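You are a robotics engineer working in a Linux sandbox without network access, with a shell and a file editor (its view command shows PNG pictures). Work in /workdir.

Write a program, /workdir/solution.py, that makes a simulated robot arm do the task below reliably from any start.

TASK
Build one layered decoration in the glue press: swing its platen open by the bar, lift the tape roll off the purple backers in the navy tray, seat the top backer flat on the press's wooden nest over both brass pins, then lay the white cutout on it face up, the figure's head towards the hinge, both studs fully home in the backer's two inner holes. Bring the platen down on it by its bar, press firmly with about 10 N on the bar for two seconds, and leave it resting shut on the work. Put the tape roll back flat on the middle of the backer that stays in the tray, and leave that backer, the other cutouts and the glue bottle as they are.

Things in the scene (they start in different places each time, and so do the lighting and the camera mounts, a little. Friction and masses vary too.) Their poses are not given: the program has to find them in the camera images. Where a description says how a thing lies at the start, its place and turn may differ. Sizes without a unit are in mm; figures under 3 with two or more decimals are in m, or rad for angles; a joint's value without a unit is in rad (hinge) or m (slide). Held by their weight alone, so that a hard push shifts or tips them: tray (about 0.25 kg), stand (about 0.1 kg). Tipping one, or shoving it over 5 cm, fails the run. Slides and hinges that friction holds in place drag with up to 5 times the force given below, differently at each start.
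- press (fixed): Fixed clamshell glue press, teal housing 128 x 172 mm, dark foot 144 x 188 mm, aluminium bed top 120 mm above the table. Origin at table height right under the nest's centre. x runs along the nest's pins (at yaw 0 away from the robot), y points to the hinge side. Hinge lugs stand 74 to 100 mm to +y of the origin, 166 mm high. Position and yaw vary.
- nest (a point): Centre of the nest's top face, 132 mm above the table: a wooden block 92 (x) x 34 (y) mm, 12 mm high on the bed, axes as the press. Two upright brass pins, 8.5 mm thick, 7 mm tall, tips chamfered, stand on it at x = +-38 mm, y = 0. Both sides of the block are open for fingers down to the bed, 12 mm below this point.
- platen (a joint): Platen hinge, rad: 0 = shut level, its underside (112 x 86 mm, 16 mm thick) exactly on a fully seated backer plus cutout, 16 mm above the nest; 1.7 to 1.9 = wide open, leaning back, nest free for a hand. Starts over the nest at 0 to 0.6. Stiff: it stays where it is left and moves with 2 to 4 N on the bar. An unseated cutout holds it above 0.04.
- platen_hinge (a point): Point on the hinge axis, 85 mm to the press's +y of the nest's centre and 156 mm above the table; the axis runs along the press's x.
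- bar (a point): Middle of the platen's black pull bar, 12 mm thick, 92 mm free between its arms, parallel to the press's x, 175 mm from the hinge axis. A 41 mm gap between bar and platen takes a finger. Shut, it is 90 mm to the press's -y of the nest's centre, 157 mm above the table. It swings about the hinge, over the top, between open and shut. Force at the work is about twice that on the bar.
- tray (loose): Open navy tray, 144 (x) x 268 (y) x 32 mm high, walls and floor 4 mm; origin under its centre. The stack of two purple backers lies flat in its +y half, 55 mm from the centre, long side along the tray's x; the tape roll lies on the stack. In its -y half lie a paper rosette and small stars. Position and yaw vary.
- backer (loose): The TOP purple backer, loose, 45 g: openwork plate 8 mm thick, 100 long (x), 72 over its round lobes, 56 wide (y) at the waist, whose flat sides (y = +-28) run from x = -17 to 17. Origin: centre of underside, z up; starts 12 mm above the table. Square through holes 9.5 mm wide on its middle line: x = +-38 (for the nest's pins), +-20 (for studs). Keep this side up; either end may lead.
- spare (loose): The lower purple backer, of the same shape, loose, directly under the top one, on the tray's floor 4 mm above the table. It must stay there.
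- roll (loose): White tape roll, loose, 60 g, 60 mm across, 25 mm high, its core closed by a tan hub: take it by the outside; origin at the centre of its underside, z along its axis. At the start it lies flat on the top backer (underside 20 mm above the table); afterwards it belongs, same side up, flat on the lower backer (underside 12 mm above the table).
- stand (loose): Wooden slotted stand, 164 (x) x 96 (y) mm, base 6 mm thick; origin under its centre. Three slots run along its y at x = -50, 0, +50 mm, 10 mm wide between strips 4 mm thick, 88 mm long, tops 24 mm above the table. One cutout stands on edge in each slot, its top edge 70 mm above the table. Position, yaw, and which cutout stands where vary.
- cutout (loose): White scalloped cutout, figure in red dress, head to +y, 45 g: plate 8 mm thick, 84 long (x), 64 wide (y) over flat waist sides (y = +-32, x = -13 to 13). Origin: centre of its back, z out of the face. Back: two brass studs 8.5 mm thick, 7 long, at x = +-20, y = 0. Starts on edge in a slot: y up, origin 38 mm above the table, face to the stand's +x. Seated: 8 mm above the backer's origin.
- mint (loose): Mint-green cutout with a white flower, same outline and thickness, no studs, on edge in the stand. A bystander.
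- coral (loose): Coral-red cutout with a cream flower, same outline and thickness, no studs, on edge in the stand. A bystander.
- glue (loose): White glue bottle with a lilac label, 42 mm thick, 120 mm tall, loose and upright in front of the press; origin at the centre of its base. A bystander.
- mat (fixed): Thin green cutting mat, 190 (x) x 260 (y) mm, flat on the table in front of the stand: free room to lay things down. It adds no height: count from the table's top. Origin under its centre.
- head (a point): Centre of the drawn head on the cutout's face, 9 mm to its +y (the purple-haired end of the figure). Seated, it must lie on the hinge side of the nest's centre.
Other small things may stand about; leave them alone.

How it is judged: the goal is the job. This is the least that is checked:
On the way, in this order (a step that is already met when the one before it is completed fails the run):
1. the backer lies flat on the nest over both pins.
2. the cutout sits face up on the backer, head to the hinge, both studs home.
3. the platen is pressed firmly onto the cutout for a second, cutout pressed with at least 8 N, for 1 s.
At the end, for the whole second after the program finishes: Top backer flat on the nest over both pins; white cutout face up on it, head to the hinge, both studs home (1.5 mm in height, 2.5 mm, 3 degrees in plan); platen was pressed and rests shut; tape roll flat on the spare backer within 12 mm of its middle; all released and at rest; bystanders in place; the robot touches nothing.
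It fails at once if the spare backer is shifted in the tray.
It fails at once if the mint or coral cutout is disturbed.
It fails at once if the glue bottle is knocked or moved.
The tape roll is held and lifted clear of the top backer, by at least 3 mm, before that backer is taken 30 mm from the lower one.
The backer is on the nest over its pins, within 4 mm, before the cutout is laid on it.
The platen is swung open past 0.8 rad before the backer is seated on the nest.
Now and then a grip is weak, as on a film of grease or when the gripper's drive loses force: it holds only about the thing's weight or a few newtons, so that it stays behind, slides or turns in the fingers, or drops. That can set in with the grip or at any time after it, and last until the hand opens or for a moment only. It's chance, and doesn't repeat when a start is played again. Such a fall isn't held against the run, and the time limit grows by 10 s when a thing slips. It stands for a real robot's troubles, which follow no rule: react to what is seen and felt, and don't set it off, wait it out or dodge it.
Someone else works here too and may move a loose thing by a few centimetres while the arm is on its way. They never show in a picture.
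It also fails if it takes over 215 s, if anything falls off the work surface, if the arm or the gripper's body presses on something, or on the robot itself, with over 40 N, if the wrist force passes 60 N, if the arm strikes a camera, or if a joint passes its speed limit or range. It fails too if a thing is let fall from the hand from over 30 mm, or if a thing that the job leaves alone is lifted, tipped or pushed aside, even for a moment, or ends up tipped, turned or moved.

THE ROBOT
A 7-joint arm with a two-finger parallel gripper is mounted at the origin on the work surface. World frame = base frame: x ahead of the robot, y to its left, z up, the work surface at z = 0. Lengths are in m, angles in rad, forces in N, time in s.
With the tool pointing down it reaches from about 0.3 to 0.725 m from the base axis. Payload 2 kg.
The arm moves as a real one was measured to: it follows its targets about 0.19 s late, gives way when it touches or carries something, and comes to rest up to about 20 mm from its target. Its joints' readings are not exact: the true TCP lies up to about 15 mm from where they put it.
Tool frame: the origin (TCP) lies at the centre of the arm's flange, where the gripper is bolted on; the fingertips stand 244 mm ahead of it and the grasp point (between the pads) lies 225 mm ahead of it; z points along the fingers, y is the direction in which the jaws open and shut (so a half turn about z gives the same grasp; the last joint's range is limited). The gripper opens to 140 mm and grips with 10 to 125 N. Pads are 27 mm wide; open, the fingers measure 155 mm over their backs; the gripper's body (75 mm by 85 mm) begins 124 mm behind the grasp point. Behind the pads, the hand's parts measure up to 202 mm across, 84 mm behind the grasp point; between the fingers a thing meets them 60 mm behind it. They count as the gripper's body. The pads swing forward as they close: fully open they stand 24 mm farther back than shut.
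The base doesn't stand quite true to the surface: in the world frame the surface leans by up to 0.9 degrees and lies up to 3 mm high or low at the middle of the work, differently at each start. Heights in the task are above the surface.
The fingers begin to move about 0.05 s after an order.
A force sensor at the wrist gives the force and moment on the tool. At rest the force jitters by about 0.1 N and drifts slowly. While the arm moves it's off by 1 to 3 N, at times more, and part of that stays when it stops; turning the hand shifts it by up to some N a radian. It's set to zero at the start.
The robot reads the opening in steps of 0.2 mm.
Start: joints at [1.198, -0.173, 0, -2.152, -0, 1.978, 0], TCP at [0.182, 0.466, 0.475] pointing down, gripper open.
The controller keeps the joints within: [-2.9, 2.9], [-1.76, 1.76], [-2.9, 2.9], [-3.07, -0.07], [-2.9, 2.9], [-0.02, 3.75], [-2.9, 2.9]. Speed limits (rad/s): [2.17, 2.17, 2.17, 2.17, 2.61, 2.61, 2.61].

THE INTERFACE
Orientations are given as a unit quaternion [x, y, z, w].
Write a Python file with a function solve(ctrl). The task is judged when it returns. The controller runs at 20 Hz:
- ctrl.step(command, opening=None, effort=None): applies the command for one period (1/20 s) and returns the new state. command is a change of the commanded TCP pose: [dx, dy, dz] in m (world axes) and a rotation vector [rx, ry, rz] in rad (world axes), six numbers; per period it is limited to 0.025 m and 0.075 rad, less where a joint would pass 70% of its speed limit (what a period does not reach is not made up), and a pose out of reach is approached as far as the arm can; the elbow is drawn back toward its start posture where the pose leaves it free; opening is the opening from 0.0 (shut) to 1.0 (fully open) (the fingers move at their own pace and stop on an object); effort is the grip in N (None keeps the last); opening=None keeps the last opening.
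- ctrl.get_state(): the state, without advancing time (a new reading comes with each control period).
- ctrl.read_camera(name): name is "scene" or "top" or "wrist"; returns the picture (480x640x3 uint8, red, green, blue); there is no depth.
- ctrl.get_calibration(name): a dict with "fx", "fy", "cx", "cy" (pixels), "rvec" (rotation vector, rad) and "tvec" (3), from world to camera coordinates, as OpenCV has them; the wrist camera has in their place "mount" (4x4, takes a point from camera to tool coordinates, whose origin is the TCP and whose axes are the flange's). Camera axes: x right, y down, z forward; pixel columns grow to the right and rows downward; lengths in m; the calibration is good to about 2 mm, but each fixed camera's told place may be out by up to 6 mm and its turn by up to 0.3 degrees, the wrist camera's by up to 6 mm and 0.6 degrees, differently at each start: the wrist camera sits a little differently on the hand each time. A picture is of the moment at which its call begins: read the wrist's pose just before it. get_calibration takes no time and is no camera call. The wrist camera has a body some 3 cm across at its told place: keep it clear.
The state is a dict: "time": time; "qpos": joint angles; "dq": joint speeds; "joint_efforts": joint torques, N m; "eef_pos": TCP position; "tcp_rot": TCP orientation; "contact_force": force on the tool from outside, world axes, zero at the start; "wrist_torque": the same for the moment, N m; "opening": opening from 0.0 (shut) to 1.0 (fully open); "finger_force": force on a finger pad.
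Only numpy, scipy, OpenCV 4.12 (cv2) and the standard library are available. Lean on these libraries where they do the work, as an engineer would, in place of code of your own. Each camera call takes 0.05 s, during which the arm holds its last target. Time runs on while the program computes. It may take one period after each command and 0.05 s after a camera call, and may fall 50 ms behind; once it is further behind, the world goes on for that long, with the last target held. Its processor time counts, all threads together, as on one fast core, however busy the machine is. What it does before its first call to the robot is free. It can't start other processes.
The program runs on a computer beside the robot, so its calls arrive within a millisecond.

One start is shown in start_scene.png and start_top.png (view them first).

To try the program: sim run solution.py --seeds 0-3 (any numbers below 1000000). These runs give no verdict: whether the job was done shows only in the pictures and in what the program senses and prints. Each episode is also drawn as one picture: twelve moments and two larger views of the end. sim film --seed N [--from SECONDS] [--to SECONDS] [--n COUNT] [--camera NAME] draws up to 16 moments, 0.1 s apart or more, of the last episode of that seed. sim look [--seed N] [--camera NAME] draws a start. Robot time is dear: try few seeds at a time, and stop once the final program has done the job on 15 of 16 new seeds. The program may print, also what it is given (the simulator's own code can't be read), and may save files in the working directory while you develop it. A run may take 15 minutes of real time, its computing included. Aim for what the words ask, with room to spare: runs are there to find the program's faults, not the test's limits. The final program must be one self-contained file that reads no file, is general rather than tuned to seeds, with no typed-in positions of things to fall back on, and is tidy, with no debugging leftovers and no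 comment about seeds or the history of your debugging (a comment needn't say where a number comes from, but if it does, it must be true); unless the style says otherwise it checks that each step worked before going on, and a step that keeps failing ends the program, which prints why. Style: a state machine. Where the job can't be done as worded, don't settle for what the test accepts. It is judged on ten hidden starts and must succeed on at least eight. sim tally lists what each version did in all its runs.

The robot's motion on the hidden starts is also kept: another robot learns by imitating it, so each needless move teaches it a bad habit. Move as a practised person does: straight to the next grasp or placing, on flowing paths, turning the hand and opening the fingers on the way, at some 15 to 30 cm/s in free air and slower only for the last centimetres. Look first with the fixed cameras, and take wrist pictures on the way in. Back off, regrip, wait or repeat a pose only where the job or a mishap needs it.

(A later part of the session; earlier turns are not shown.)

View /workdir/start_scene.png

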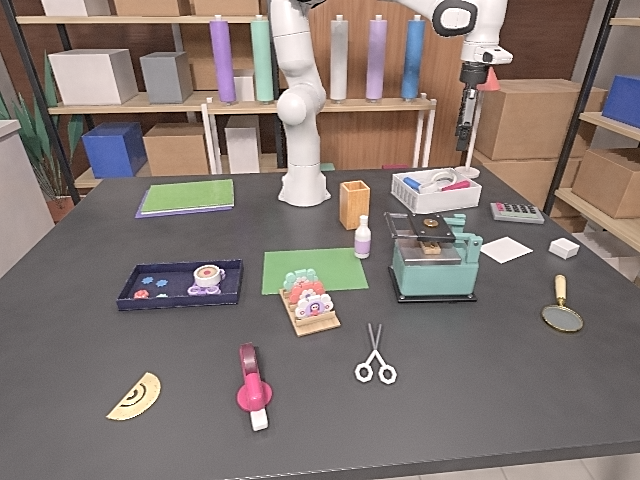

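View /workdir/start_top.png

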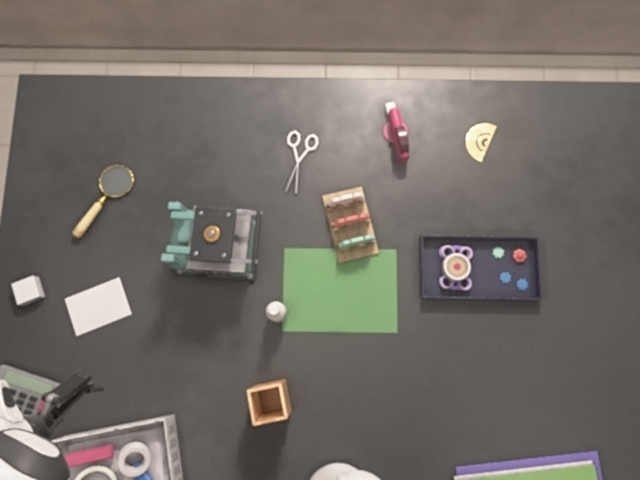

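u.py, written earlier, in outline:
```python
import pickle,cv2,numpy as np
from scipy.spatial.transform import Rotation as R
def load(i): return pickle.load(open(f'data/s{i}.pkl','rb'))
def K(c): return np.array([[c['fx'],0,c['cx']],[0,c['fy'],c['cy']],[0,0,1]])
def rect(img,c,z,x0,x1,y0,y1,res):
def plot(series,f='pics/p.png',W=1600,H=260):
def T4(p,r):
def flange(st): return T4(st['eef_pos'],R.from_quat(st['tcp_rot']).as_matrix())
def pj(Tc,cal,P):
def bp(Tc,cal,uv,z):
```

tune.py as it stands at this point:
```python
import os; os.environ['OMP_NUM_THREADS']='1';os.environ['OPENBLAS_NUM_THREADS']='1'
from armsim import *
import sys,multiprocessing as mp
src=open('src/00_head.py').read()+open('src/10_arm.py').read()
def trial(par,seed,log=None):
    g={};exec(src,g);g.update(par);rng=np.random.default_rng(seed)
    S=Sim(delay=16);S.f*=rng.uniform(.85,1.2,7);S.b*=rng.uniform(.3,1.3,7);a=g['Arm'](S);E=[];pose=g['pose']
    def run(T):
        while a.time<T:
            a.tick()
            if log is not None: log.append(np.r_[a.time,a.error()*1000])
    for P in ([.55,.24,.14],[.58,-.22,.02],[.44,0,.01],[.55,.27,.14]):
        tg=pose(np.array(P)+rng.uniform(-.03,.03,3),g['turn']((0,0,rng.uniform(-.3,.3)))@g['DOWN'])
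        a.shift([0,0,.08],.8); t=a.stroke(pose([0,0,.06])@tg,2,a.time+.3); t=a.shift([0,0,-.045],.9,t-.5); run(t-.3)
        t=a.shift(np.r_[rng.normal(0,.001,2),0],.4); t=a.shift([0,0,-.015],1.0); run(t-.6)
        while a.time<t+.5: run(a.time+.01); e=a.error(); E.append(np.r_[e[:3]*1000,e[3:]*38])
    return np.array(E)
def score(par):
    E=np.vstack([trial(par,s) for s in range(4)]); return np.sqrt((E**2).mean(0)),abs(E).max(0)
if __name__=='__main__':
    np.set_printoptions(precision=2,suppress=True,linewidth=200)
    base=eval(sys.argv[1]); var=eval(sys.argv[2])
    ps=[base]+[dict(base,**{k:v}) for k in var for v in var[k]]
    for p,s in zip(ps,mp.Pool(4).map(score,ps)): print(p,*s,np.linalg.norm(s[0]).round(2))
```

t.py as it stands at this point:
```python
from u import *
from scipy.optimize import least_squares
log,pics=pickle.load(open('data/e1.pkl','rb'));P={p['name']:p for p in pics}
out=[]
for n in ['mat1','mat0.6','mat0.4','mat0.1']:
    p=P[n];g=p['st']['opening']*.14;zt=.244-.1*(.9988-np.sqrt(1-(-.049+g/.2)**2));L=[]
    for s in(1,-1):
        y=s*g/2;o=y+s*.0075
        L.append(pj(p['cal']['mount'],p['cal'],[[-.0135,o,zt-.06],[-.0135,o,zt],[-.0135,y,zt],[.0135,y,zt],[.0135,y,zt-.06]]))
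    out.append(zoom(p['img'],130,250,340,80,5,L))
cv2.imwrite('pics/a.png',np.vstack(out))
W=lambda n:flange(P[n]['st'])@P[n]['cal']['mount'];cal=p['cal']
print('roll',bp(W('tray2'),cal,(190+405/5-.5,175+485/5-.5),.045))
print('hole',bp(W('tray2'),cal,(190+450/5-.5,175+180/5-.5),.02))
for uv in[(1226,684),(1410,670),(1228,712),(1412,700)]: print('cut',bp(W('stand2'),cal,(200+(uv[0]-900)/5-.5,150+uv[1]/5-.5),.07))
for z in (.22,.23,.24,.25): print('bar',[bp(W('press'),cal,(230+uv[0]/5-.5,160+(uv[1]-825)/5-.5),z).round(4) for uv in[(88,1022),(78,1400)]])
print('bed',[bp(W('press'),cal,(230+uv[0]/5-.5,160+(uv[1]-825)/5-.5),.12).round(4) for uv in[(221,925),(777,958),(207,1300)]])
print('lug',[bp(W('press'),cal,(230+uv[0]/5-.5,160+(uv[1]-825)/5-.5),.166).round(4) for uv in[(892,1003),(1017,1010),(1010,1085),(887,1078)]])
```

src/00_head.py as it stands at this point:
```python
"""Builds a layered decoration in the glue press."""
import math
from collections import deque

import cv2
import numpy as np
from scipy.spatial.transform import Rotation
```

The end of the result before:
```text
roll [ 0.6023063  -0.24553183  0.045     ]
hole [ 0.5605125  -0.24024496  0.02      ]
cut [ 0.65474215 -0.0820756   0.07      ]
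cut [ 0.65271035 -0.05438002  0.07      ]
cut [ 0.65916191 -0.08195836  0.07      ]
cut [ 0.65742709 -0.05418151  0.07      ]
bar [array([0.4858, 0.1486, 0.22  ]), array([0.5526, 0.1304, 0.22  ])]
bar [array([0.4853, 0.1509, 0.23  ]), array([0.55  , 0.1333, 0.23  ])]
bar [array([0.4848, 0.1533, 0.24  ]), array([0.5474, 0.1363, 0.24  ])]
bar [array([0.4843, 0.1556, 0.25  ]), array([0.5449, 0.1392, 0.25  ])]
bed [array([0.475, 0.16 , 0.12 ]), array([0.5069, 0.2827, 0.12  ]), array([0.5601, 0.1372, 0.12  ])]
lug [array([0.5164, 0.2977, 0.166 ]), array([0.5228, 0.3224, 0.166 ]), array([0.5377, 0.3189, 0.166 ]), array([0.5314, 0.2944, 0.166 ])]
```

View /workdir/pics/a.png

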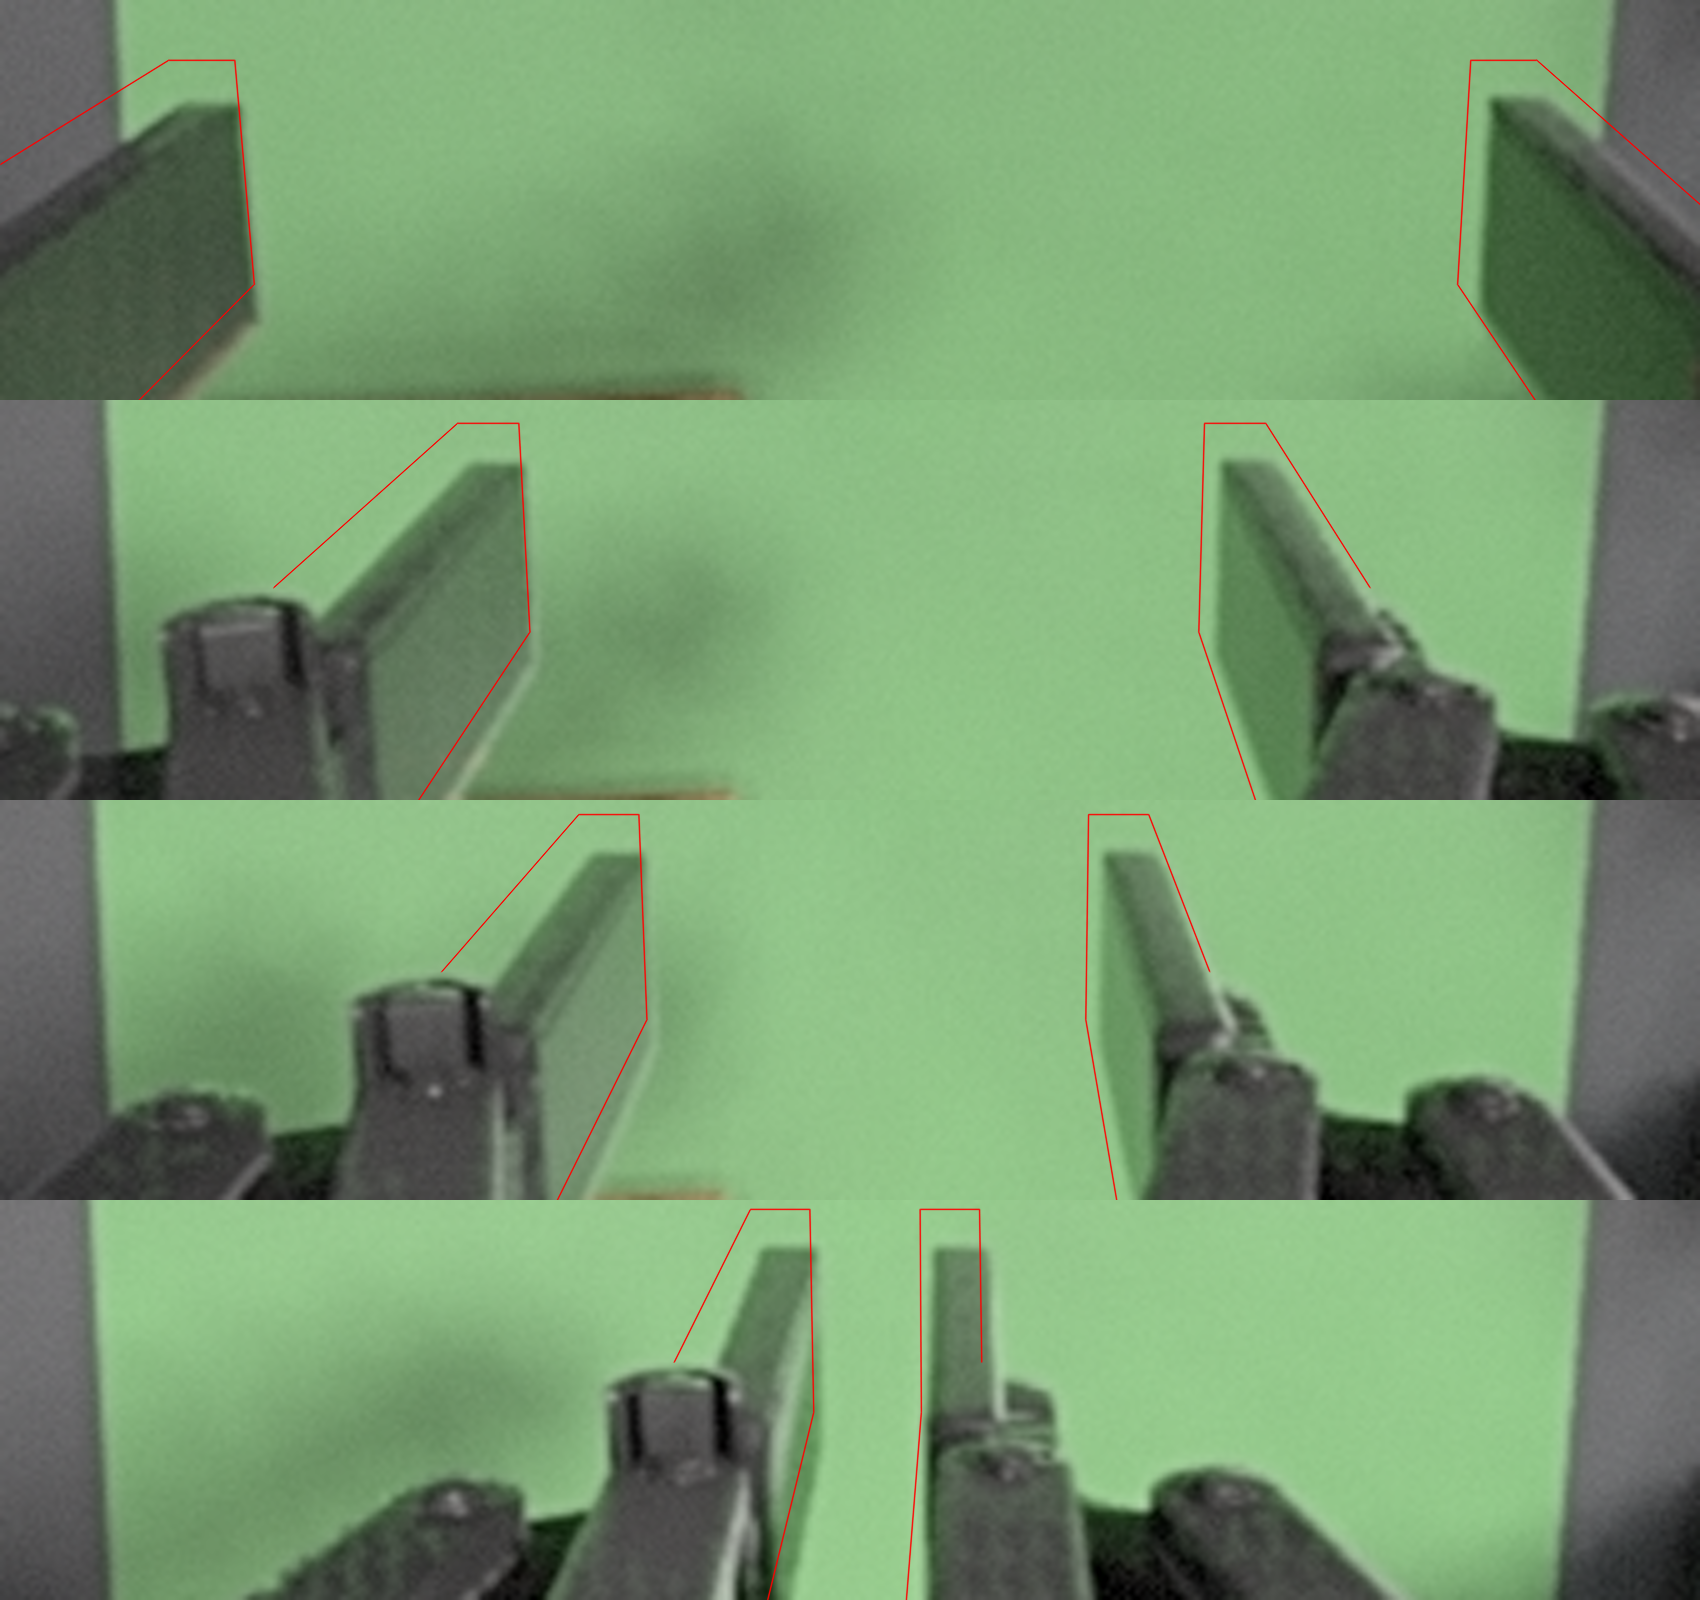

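```bash
cd /workdir; cat > src/20_vision.py <<'E'
# ---------------------------------------------------------------- pictures and model fitting

class View:
    """One picture, and where it was taken from."""

    def __init__(self, image, calibration, camera, hand=None, gap=None):
        self.image, self.camera, self.hand, self.gap = image, camera, hand, gap
        self.focal = np.array([calibration["fx"], calibration["fy"]])
        self.centre = np.array([calibration["cx"], calibration["cy"]])
        self.masks = {}

    def project(self, points):
        local = (points - self.camera[:3, 3]) @ self.camera[:3, :3]
        return local[..., :2] / np.maximum(local[..., 2:], 0.02) * self.focal + self.centre

    def point_at(self, pixel, height):
        ray = self.camera[:3, :3] @ np.r_[(pixel - self.centre) / self.focal, 1]
        return self.camera[:3, 3] + ray * (height - self.camera[2, 3]) / ray[2]

    def mask(self, colour):
        if not self.masks:
            self.masks["hsv"] = cv2.cvtColor(cv2.blur(self.image, (2, 2)), cv2.COLOR_RGB2HSV)
        if colour not in self.masks:
            self.masks[colour] = np.bitwise_or.reduce(
                [cv2.inRange(self.masks["hsv"], low, high) for low, high in COLOURS[colour]])
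        return self.masks[colour]

    def unobstructed(self, pixels):
        """Which pixels are in the picture and not behind the hand."""
        inside = np.all((pixels > 4) & (pixels < (635, 475)), axis=-1)
        if self.hand is None:
            return inside
        if "hand" not in self.masks:
            self.masks["hand"] = np.zeros(self.image.shape[:2], np.uint8)
            for part in hand_parts(self.gap):
                hull = cv2.convexHull(self.project(apply(self.hand, part)).astype(np.int32))
                cv2.fillConvexPoly(self.masks["hand"], hull, 255)
        return inside & (sample(self.masks["hand"], pixels) == 0)


def sample(image, pixels):
    flat = pixels.reshape(-1, pixels.shape[-2], 2).astype(np.float32)
    return cv2.remap(image, flat, None, cv2.INTER_LINEAR).reshape(pixels.shape[:-1] + image.shape[2:])


def find_edges(view, pixels, normals, radius, contrast):
    """Offset along each normal to the strongest colour step nearby, and that step's strength.

    contrast weighs red, green and blue so that the thing is brighter than what is around it;
    None takes a step of any kind.
    """
    offsets = np.arange(-radius - 1.0, radius + 1.1, 0.5)
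    along = normals[:, ::-1] * (1, -1)
    centres = pixels[:, None] + normals[:, None] * offsets[:, None]
    profile = sum(sample(view.image, centres + along[:, None] * k).astype(np.float32) for k in (-1, 0, 1)) / 3
    step = profile[:, :-2] - profile[:, 2:]
    step = np.linalg.norm(step, axis=2) / 1.7 if contrast is None else np.maximum(step @ contrast, 0)
    peaks = (step[:, 1:-1] >= step[:, :-2]) & (step[:, 1:-1] >= step[:, 2:])
    best = np.argmax(peaks * step[:, 1:-1] * np.exp(-0.7 * (offsets[2:-2] / radius) ** 2), axis=1)
    rows = np.arange(len(best))
    left, middle, right = (step[rows, best + k] for k in range(3))
    fine = np.clip((right - left) / (2 * np.maximum(2 * middle - left - right, 1e-3)), -1, 1)
    return offsets[best + 2] + 0.5 * fine, middle * peaks[rows, best]


Fit = namedtuple("Fit", "values support spread")


def fit_edges(views, model, prior, sigma, radii=(6, 4, 2.5, 2), start=None, behind_hand=True):
    """Fit a model's edges to pictures by robust least squares.

    model(values, view) returns groups of Edges in the world. support is the share of the edge
    points found where the model puts them, spread each value's standard error.
    """
    prior, sigma = np.asarray(prior, float), np.r_[sigma, 0.4]
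    values = np.r_[prior if start is None else start, 0.0]      # last: how far outlines bloom, in pixels
    support, information = 0.0, np.diag(sigma ** -2)
    for radius in radii:
        rows, gaps, strengths = [], [], []
        for view in views:
            nudged = [model(values[:-1] + nudge, view) for nudge in np.eye(len(prior)) * 1e-6]
            for k, edges in enumerate(model(values[:-1], view)):
                pixels = view.project(edges.points)
                keep = edges.seen & (view.unobstructed(pixels) if behind_hand else True)
                if not keep.any():
                    continue
                pixels, points = pixels[keep], edges.points[keep]
                along = view.project(points + edges.along[keep] * 1e-4) - pixels
                normals = along[:, ::-1] * (1, -1) / (np.linalg.norm(along, axis=1, keepdims=True) + 1e-12)
                outward = view.project(points + edges.outward[keep] * 1e-4) - pixels
                normals *= np.where(np.sum(normals * outward, axis=1, keepdims=True) < 0, -1, 1)
                gap, strength = find_edges(view, pixels, normals, radius, edges.contrast)
                shifts = view.project(np.array([groups[k].points[keep] for groups in nudged])) - pixels
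                rows.append(np.c_[np.sum(shifts * normals, axis=2).T / 1e-6, np.ones(len(gap))])
                gaps.append(gap - values[-1])
                strengths.append(strength)
        if sum(map(len, gaps)) < 12:
            return Fit(prior, 0.0, sigma[:-1])
        rows, gaps = np.vstack(rows), np.concatenate(gaps)
        trust = np.clip((np.concatenate(strengths) - 3) / 10, 0, 1)
        change = np.zeros(len(values))
        for scale in (radius, radius / 2, radius / 4, radius / 4):
            weights = trust / (1 + ((gaps - rows @ change) / scale) ** 2) ** 2
            information = rows.T * weights @ rows + np.diag(sigma ** -2)
            change = np.linalg.solve(information,
                                     rows.T @ (weights * gaps) + (np.r_[prior, 0] - values) / sigma ** 2)
        values = values + change
        support = np.mean((trust > 0.3) & (np.abs(gaps - rows @ change) < 0.8))
    return Fit(values[:-1], support, np.sqrt(np.diag(np.linalg.inv(information)))[:-1])


class Edges(namedtuple("Edges", "points along outward seen contrast")):
    """Points on a thing's edges, with the edge's direction and the side that is off the thing."""

    def placed(self, frame):
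        rotation = frame[:3, :3].T
        return self._replace(points=apply(frame, self.points), along=self.along @ rotation,
                             outward=self.outward @ rotation)


def straight_edges(lines, spacing, contrast=None):
    """Edges from (start, end, outward) triples."""
    points, along, outward = [], [], []
    for start, end, out in lines:
        start, end = np.array(start, float), np.array(end, float)
        length = np.linalg.norm(end - start)
        count = max(1, round(length / spacing))
        points.append(start + np.outer((np.arange(count) + 0.5) / count, end - start))
        along += [(end - start) / length] * count
        outward += [out] * count
    return Edges(np.vstack(points), np.array(along), np.array(outward, float), np.ones(len(along), bool), contrast)


def box_corners(xs, ys, zs):
    return np.array([(x, y, z) for x in xs for y in ys for z in zs], float)


# ---------------------------------------------------------------- the hand

def tip_ahead(gap):
    """How far the fingertips stand ahead of the hand's reference point: they swing on 100 mm links."""
    return 0.244 - REACH - 0.1 * (0.9988 - math.sqrt(1 - (gap / 0.2 - 0.049) ** 2))


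def hand_parts(gap):
    """Boxes, in the hand's frame, that cover what the hand hides from its camera."""
    tip, parts = tip_ahead(gap), [box_corners((-0.039, 0.039), (-0.05, 0.05), (-0.17, -0.142))]
    for side in (-1, 1):
        inner = side * gap / 2
        parts.append(box_corners((-0.0155, 0.0155), (inner - side * 0.001, inner + side * 0.01), (tip - 0.07, tip + 0.002)))
        parts.append(np.vstack([box_corners((-0.02, 0.02), (inner + side * 0.002, inner + side * 0.045), (tip - 0.062,)),
                                box_corners((-0.02, 0.02), (side * 0.006, side * 0.07), (-0.165,))]))
    return parts


@lru_cache
def pad_edges(gap):
    """The outline of both fingertips, in the hand's frame."""
    tip, half, lines = tip_ahead(gap), 0.0135, []
    for side in (-1, 1):
        inner, outer = side * gap / 2, side * (gap / 2 + 0.0075)
        lines += [((-half, outer, tip - 0.025), (-half, outer, tip - 0.001), (0, side, 0)),
                  ((-half, inner + side * 0.001, tip), (-half, outer - side * 0.0015, tip), (-1, 0, 0)),
                  ((-half + 0.001, inner, tip), (half - 0.001, inner, tip), (0, -side, 0)),
                  ((half, inner, tip - 0.002), (half, inner, tip - 0.02), (0, -side, 0))]
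    return straight_edges(lines, 0.0015)


E
sed -i 's/from collections import deque/from collections import deque, namedtuple\nfrom functools import lru_cache/' src/00_head.py
cat > lib.py <<'E'
import glob,os
os.environ['OMP_NUM_THREADS']='1';os.environ['OPENBLAS_NUM_THREADS']='1'
for _f in sorted(glob.glob('/workdir/src/*.py')): exec(compile(open(_f).read(),_f,'exec'))
from u import *
np.set_printoptions(suppress=True,linewidth=200,precision=4)
def wview(img,cal,st,fix=np.eye(4)):
    h=flange(st)@pose((0,0,REACH)); return View(img,cal,h@fix@pose((0,0,-REACH))@cal['mount'],h,st['opening']*.14)
def fview(img,cal): return View(img,cal,np.linalg.inv(pose(cal['tvec'],turn(cal['rvec']))))
def over(v,groups,s=5,size=None,hand=True):
    px=np.vstack([v.project(e.points)[e.seen] for e in groups])
    if hand: px=px[v.unobstructed(px)]
    c=(px.min(0)+px.max(0))/2; w,h=size or (np.ptp(px,axis=0)+30).astype(int)
    x,y=int(np.clip(c[0]-w/2,0,640-w)),int(np.clip(c[1]-h/2,0,480-h))
    return zoom(v.image,x,y,w,h,s,pts=[px])
def sheet(ims,n,f='pics/a.png'):
    h=max(i.shape[0] for i in ims);w=max(i.shape[1] for i in ims)
    ims=[np.pad(i,((0,h-i.shape[0]),(0,w-i.shape[1]),(0,0))) for i in ims]
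    while len(ims)%n: ims.append(ims[0]*0)
    cv2.imwrite(f,np.vstack([np.hstack(ims[i:i+n]) for i in range(0,len(ims),n)]))
E
cat > t.py <<'E'
from lib import *
import time
log,pics=pickle.load(open('data/e1.pkl','rb'));P={p['name']:p for p in pics}
V={n:wview(p['img'],p['cal'],p['st']) for n,p in P.items()}
def model(x,v): return [pad_edges(v.gap).placed(v.hand@pose(x[:3],turn(x[3:])))]
sig=[.004]*3+[.006]*3
for ns in (['mat1'],['mat0.6'],['mat0.46'],['mat0.4'],['mat1','mat0.6','mat0.4'],['start'],['mov'],['press'],['stand'],['stand2'],['tray'],['tray2']):
    t=time.time();f=fit_edges([V[n] for n in ns],model,np.zeros(6),sig,(3,2,2),start=[.005,.001,-.001,0,0,0],behind_hand=False);print(ns,f.values*1000,f.support,f.spread*1000,time.time()-t)
    if len(ns)>1: x=f.values
fix=np.linalg.inv(pose(x[:3],turn(x[3:]))); np.save('data/fix0.npy',fix)
V={n:wview(p['img'],p['cal'],p['st'],fix) for n,p in P.items()}
ims=[over(V[n],model(np.zeros(6),V[n]),3,(320,240),False) for n in ['mat1','mat0.4']]
for n in ['mat1','mat0.4']:
    v=V[n];v.unobstructed(np.zeros((1,2)));im=v.image[:,:,::-1].copy();im[...,2]|=v.masks['hand']//3;ims.append(cv2.resize(im,(960,720)))
sheet(ims,2)
print('roll',V['tray2'].point_at(np.array((190+405/5-.5,175+485/5-.5)),.045))
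print('hole',V['tray2'].point_at(np.array((190+450/5-.5,175+180/5-.5)),.02))
for uv in[(1226,684),(1410,670),(1228,712),(1412,700)]: print('cut',V['stand2'].point_at(np.array((200+(uv[0]-900)/5-.5,150+uv[1]/5-.5)),.07))
f=lambda uv,z:V['press'].point_at(np.array((230+uv[0]/5-.5,160+(uv[1]-825)/5-.5)),z)
for z in (.22,.23,.24,.25): print('bar',[f(uv,z) for uv in[(88,1022),(78,1400)]],f((85,1022),z))
print('bed',[f(uv,.12) for uv in[(221,925),(777,958),(207,1300)]])
print('lug',[f(uv,.166) for uv in[(892,1003),(1017,1010),(1010,1085),(887,1078),(950,1535)]])
E
python3 t.py
```

View /workdir/pics/a.png

```text
['mat1'] [ 5.8953  0.9485  2.8812 -0.5505 -0.6222 -0.7701] 0.6041666666666666 [0.2758 0.4812 1.1808 5.7526 5.7359 5.1898] 0.013034343719482422
['mat0.6'] [ 4.862  -1.2732 -3.3068 -1.0659 -0.4317 -0.4798] 0.5833333333333334 [0.3668 0.3009 1.3348 5.7961 5.8568 5.737 ] 0.009099245071411133
['mat0.46'] [ 5.649   0.0409  3.1726 -0.3031 -0.3495  0.773 ] 0.46875 [0.4715 0.323  1.5094 5.7941 5.9476 5.1715] 0.010228872299194336
['mat0.4'] [ 3.5126 -1.1295 -2.4618  1.7596  0.2765  2.5482] 0.71875 [0.3236 0.1062 1.1376 5.6187 5.9497 4.9779] 0.00919342041015625
['mat1', 'mat0.6', 'mat0.4'] [ 5.7269 -0.3529  0.7151  2.5405 -1.3992 10.5106] 0.5104166666666666 [0.2454 0.1915 0.689  5.2725 5.2961 2.9163] 0.021066904067993164
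['start'] [ 5.6332  0.6436  3.1413 -0.2485 -1.1739 -2.2815] 0.5833333333333334 [0.2921 0.3657 0.8959 5.6345 5.8025 3.7513] 0.008887052536010742
['mov'] [ 4.6885 -0.0675  0.2433 -0.4294 -1.1318 -1.6886] 0.4791666666666667 [0.371  0.2702 0.7319 5.6101 5.8413 3.9231] 0.008201837539672852
['press'] [ 4.5618 -1.1434 -1.9387 -0.7838 -0.3099 -3.7513] 0.71875 [0.3016 0.1207 1.3287 5.4049 5.9423 5.0798] 0.00920248031616211
['stand'] [ 6.0902  0.8179  6.6104  1.3404 -0.4661  2.1021] 0.46875 [0.3471 0.3394 1.2041 5.75   5.8541 5.1565] 0.00994110107421875
['stand2'] [ 4.2028 -0.5043 -1.5775  2.0056 -0.1462  3.7837] 0.5208333333333334 [0.2198 0.174  0.7316 5.5641 5.8422 3.6958] 0.007710933685302734
['tray'] [ 4.2631  0.5115  1.0094 -0.4007 -0.5095 -0.1463] 0.4479166666666667 [0.2482 0.3221 0.9391 5.7127 5.892  4.5153] 0.008680105209350586
['tray2'] [ 5.1253 -0.5659 -2.0732 -1.4697 -0.2227 -2.0929] 0.5729166666666666 [0.2219 0.3037 1.0972 5.6058 5.7377 5.0111] 0.00900721549987793
roll [ 0.5972 -0.246   0.045 ]
hole [ 0.5552 -0.2412  0.02  ]
cut [ 0.6497 -0.0825  0.07  ]
cut [ 0.6473 -0.0547  0.07  ]
cut [ 0.6541 -0.0823  0.07  ]
cut [ 0.6521 -0.0544  0.07  ]
bar [array([0.4807, 0.1483, 0.22  ]), array([0.5479, 0.1308, 0.22  ])] [0.4806 0.1478 0.22  ]
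bar [array([0.4802, 0.1507, 0.23  ]), array([0.5453, 0.1337, 0.23  ])] [0.4801 0.1502 0.23  ]
bar [array([0.4797, 0.1531, 0.24  ]), array([0.5427, 0.1366, 0.24  ])] [0.4796 0.1526 0.24  ]
bar [array([0.4791, 0.1555, 0.25  ]), array([0.5401, 0.1396, 0.25  ])] [0.4791 0.155  0.25  ]
bed [array([0.4699, 0.1594, 0.12  ]), array([0.5005, 0.2827, 0.12  ]), array([0.5554, 0.1375, 0.12  ])]
lug [array([0.5098, 0.2979, 0.166 ]), array([0.5159, 0.3227, 0.166 ]), array([0.5309, 0.3194, 0.166 ]), array([0.5249, 0.2948, 0.166 ]), array([0.6259, 0.2943, 0.166 ])]
```

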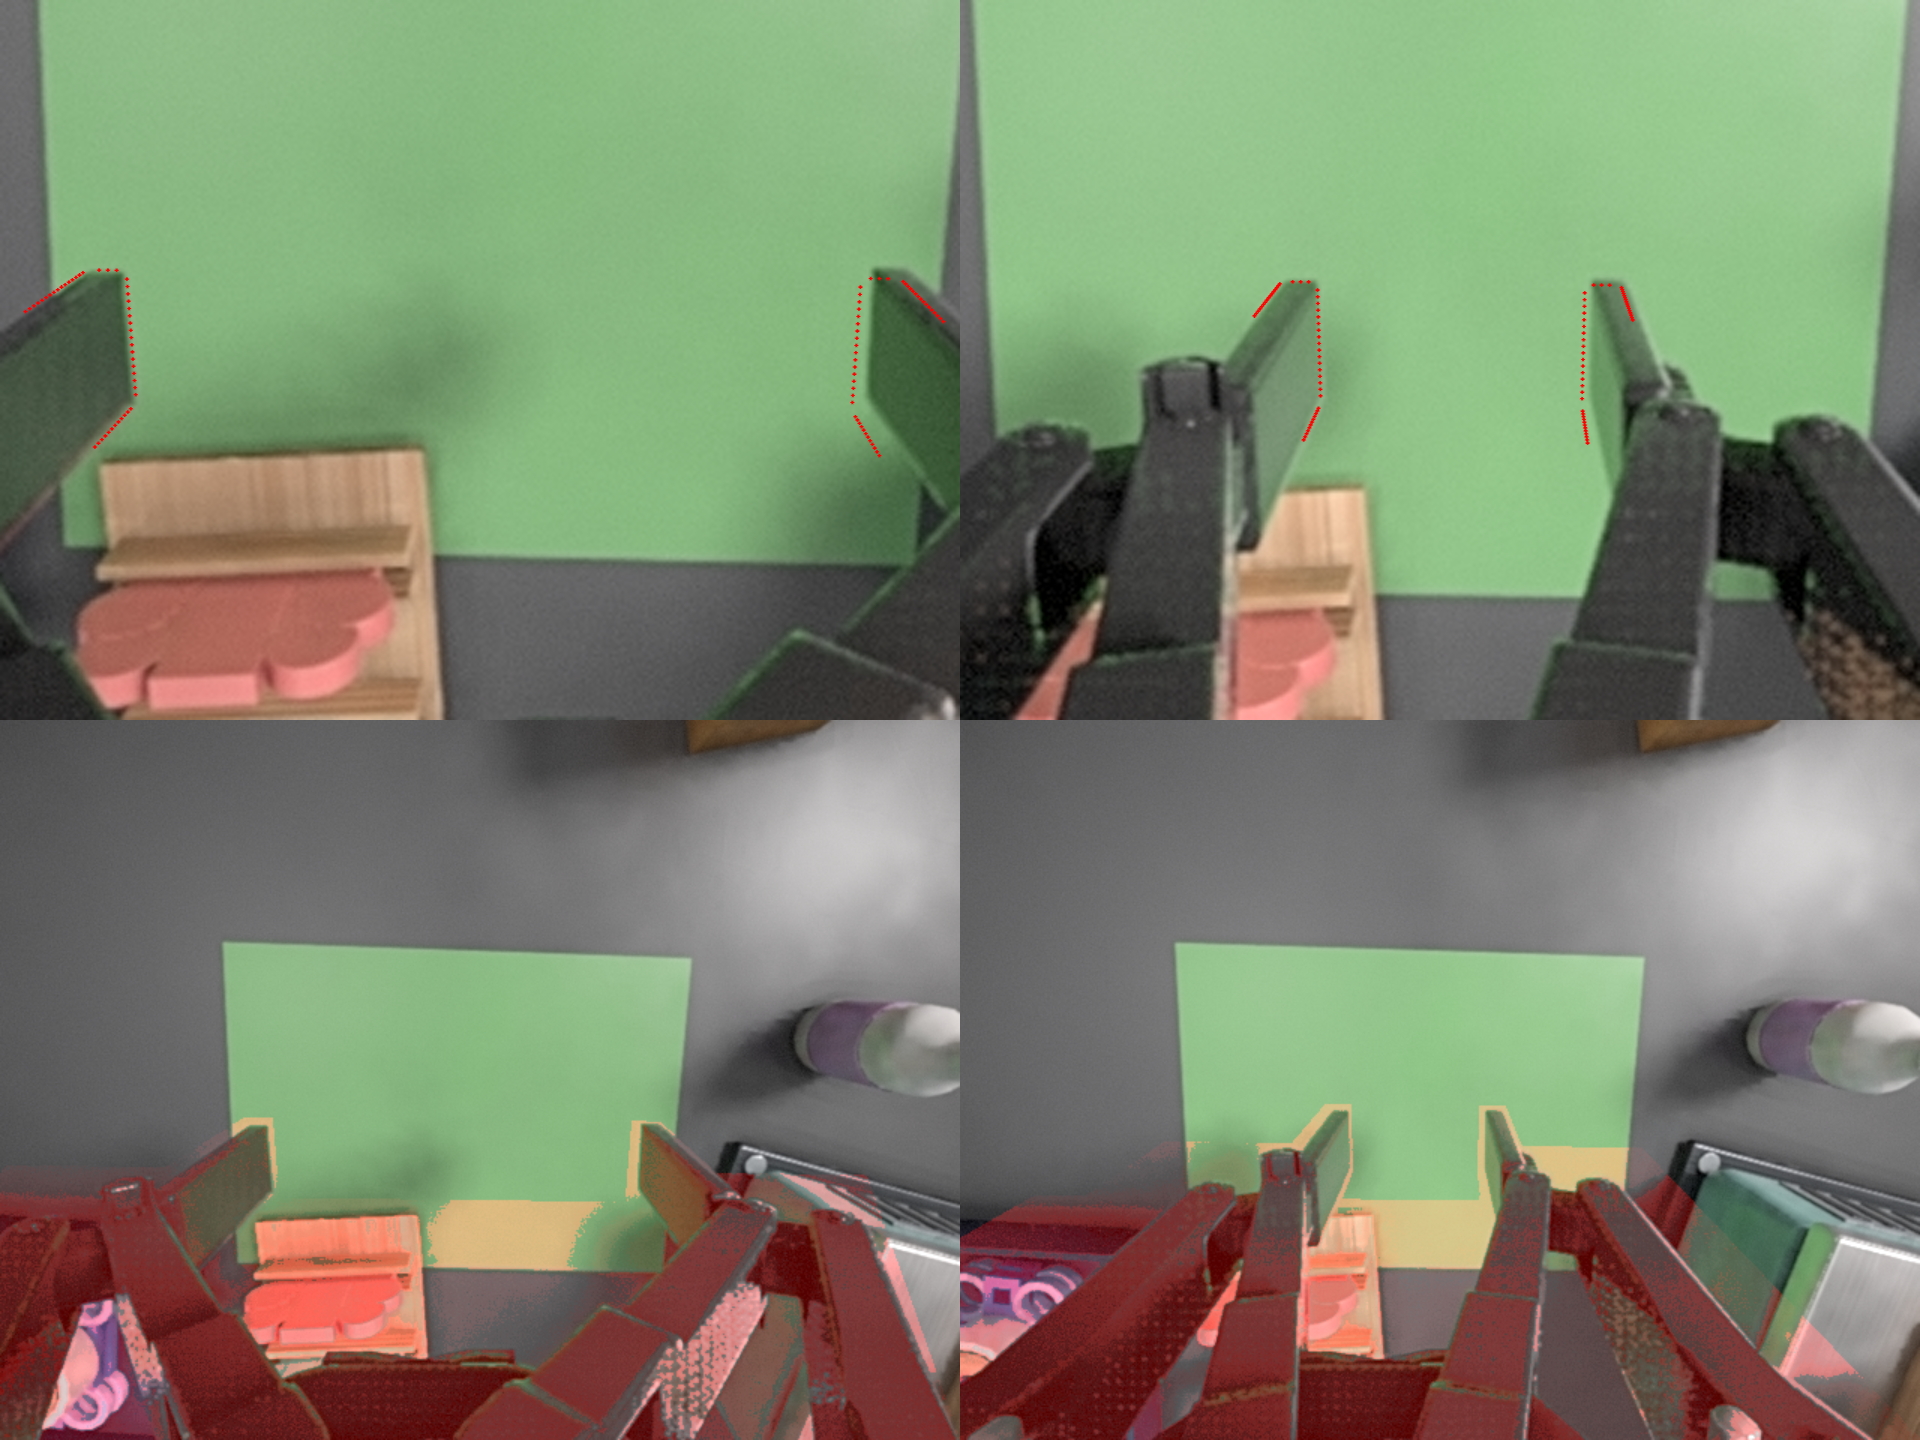

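```bash
cd /workdir; sed -i 's/box_corners((-0.039, 0.039), (-0.05, 0.05), (-0.17, -0.142))/box_corners((-0.028, 0.028), (-0.05, 0.05), (-0.17, -0.148))/' src/20_vision.py
cat > t.py <<'E'
from lib import *
log,pics=pickle.load(open('data/e1.pkl','rb'));P={p['name']:p for p in pics}
V={n:wview(p['img'],p['cal'],p['st']) for n,p in P.items()}
def model(x,v): return [pad_edges(v.gap).placed(v.hand@pose(x[:3],turn(x[3:])))]
sig=[.004]*3+[.006]*3
for ns in (['mat1'],['mat0.6'],['mat0.46'],['mat0.4'],['mat1','mat0.6','mat0.4'],['start'],['mov'],['press'],['stand'],['stand2'],['tray'],['tray2']):
    f=fit_edges([V[n] for n in ns],model,np.zeros(6),sig,(3,2,2),start=[.0035,.001,-.004,0,0,0],behind_hand=False);print(ns,f.values*1000,f.support,f.spread*1000)
    if len(ns)>1: x=f.values
fix=np.linalg.inv(pose(x[:3],turn(x[3:]))); np.save('data/fix0.npy',fix)
V={n:wview(p['img'],p['cal'],p['st'],fix) for n,p in P.items()}
sheet([over(V[n],model(np.zeros(6),V[n]),5,(340,75),False) for n in ['mat1','mat0.6','mat0.4','start','tray2']],1)
print('roll',V['tray2'].point_at(np.array((190+405/5-.5,175+485/5-.5)),.045))
print('hole',V['tray2'].point_at(np.array((190+450/5-.5,175+180/5-.5)),.02))
for uv in[(1226,684),(1410,670),(1228,712),(1412,700)]: print('cut',V['stand2'].point_at(np.array((200+(uv[0]-900)/5-.5,150+uv[1]/5-.5)),.07))
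f=lambda uv,z:V['press'].point_at(np.array((230+uv[0]/5-.5,160+(uv[1]-825)/5-.5)),z)
for z in (.22,.23,.24,.25): print('bar',[f(uv,z) for uv in[(88,1022),(78,1400)]],f((85,1022),z))
print('bed',[f(uv,.12) for uv in[(221,925),(777,958),(207,1300)]])
print('lug',[f(uv,.166) for uv in[(892,1003),(1017,1010),(1010,1085),(887,1078),(950,1535)]])
E
python3 t.py
```

View /workdir/pics/a.png

```text
['mat1'] [ 3.512  -0.1651 -3.8888 -0.3395 -0.0713 -1.9823] 0.3020833333333333 [0.26   0.4076 1.2466 5.7359 5.9097 3.8199]
['mat0.6'] [ 3.1874 -1.2257 -2.7275  2.5591  0.0248  4.8232] 0.65625 [0.2338 0.1027 0.842  5.5763 5.9002 4.3007]
['mat0.46'] [ 3.232  -1.1982 -2.9722  1.6345  0.2872  1.8834] 0.6875 [0.3237 0.1065 1.0411 5.6032 5.945  4.9633]
['mat0.4'] [ 3.5965 -1.2028 -2.2801  0.5044  0.2944  0.9592] 0.7708333333333334 [0.3256 0.1073 1.0858 5.5793 5.9489 4.9024]
['mat1', 'mat0.6', 'mat0.4'] [ 3.3872 -1.3073 -2.0031  0.7825  0.0326  2.1929] 0.7083333333333334 [0.1719 0.0617 0.3903 4.9272 5.3655 2.7028]
['start'] [ 3.9286 -0.5051 -1.7363 -0.1116 -0.3996 -0.7373] 0.46875 [0.2464 0.2425 0.7414 5.5605 5.7984 3.5514]
['mov'] [ 3.8702 -0.2649 -4.5139 -2.889   0.0065 -6.1043] 0.4166666666666667 [0.2322 0.2393 0.8098 5.511  5.7716 3.6448]
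['press'] [ 2.6341 -0.788  -4.5262  0.2825  0.0625 -0.9049] 0.5208333333333334 [0.3966 0.129  1.6665 5.6023 5.9718 5.6192]
['stand'] [ 2.8222 -0.8274 -2.9612  0.4405 -0.0719  0.66  ] 0.6770833333333334 [0.207  0.1117 0.6501 5.5158 5.815  3.769 ]
['stand2'] [ 4.094  -0.2955 -3.3227  1.4904 -0.3641  3.1757] 0.40625 [0.2346 0.2536 1.4932 5.656  5.8914 4.4239]
['tray'] [ 3.5954 -0.4063 -7.198   0.7883 -0.5265  1.0495] 0.4895833333333333 [0.2651 0.1515 0.9278 5.5389 5.9096 4.4254]
['tray2'] [ 4.1398  0.1938 -1.8815 -0.1945  0.2362  0.8107] 0.3645833333333333 [0.2579 0.3323 1.1957 5.6504 5.8766 4.5964]
roll [ 0.5984 -0.2465  0.045 ]
hole [ 0.5569 -0.2414  0.02  ]
cut [ 0.6507 -0.083   0.07  ]
cut [ 0.6487 -0.0555  0.07  ]
cut [ 0.6551 -0.0829  0.07  ]
cut [ 0.6533 -0.0553  0.07  ]
bar [array([0.4822, 0.1482, 0.22  ]), array([0.5486, 0.1303, 0.22  ])] [0.4821 0.1477 0.22  ]
bar [array([0.4817, 0.1506, 0.23  ]), array([0.546 , 0.1332, 0.23  ])] [0.4816 0.1501 0.23  ]
bar [array([0.4812, 0.1529, 0.24  ]), array([0.5435, 0.1361, 0.24  ])] [0.4811 0.1524 0.24  ]
bar [array([0.4807, 0.1553, 0.25  ]), array([0.5409, 0.1391, 0.25  ])] [0.4806 0.1548 0.25  ]
bed [array([0.4714, 0.1594, 0.12  ]), array([0.5029, 0.2816, 0.12  ]), array([0.5562, 0.1368, 0.12  ])]
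lug [array([0.5123, 0.2965, 0.166 ]), array([0.5186, 0.3211, 0.166 ]), array([0.5335, 0.3176, 0.166 ]), array([0.5272, 0.2933, 0.166 ]), array([0.6275, 0.2919, 0.166 ])]
```

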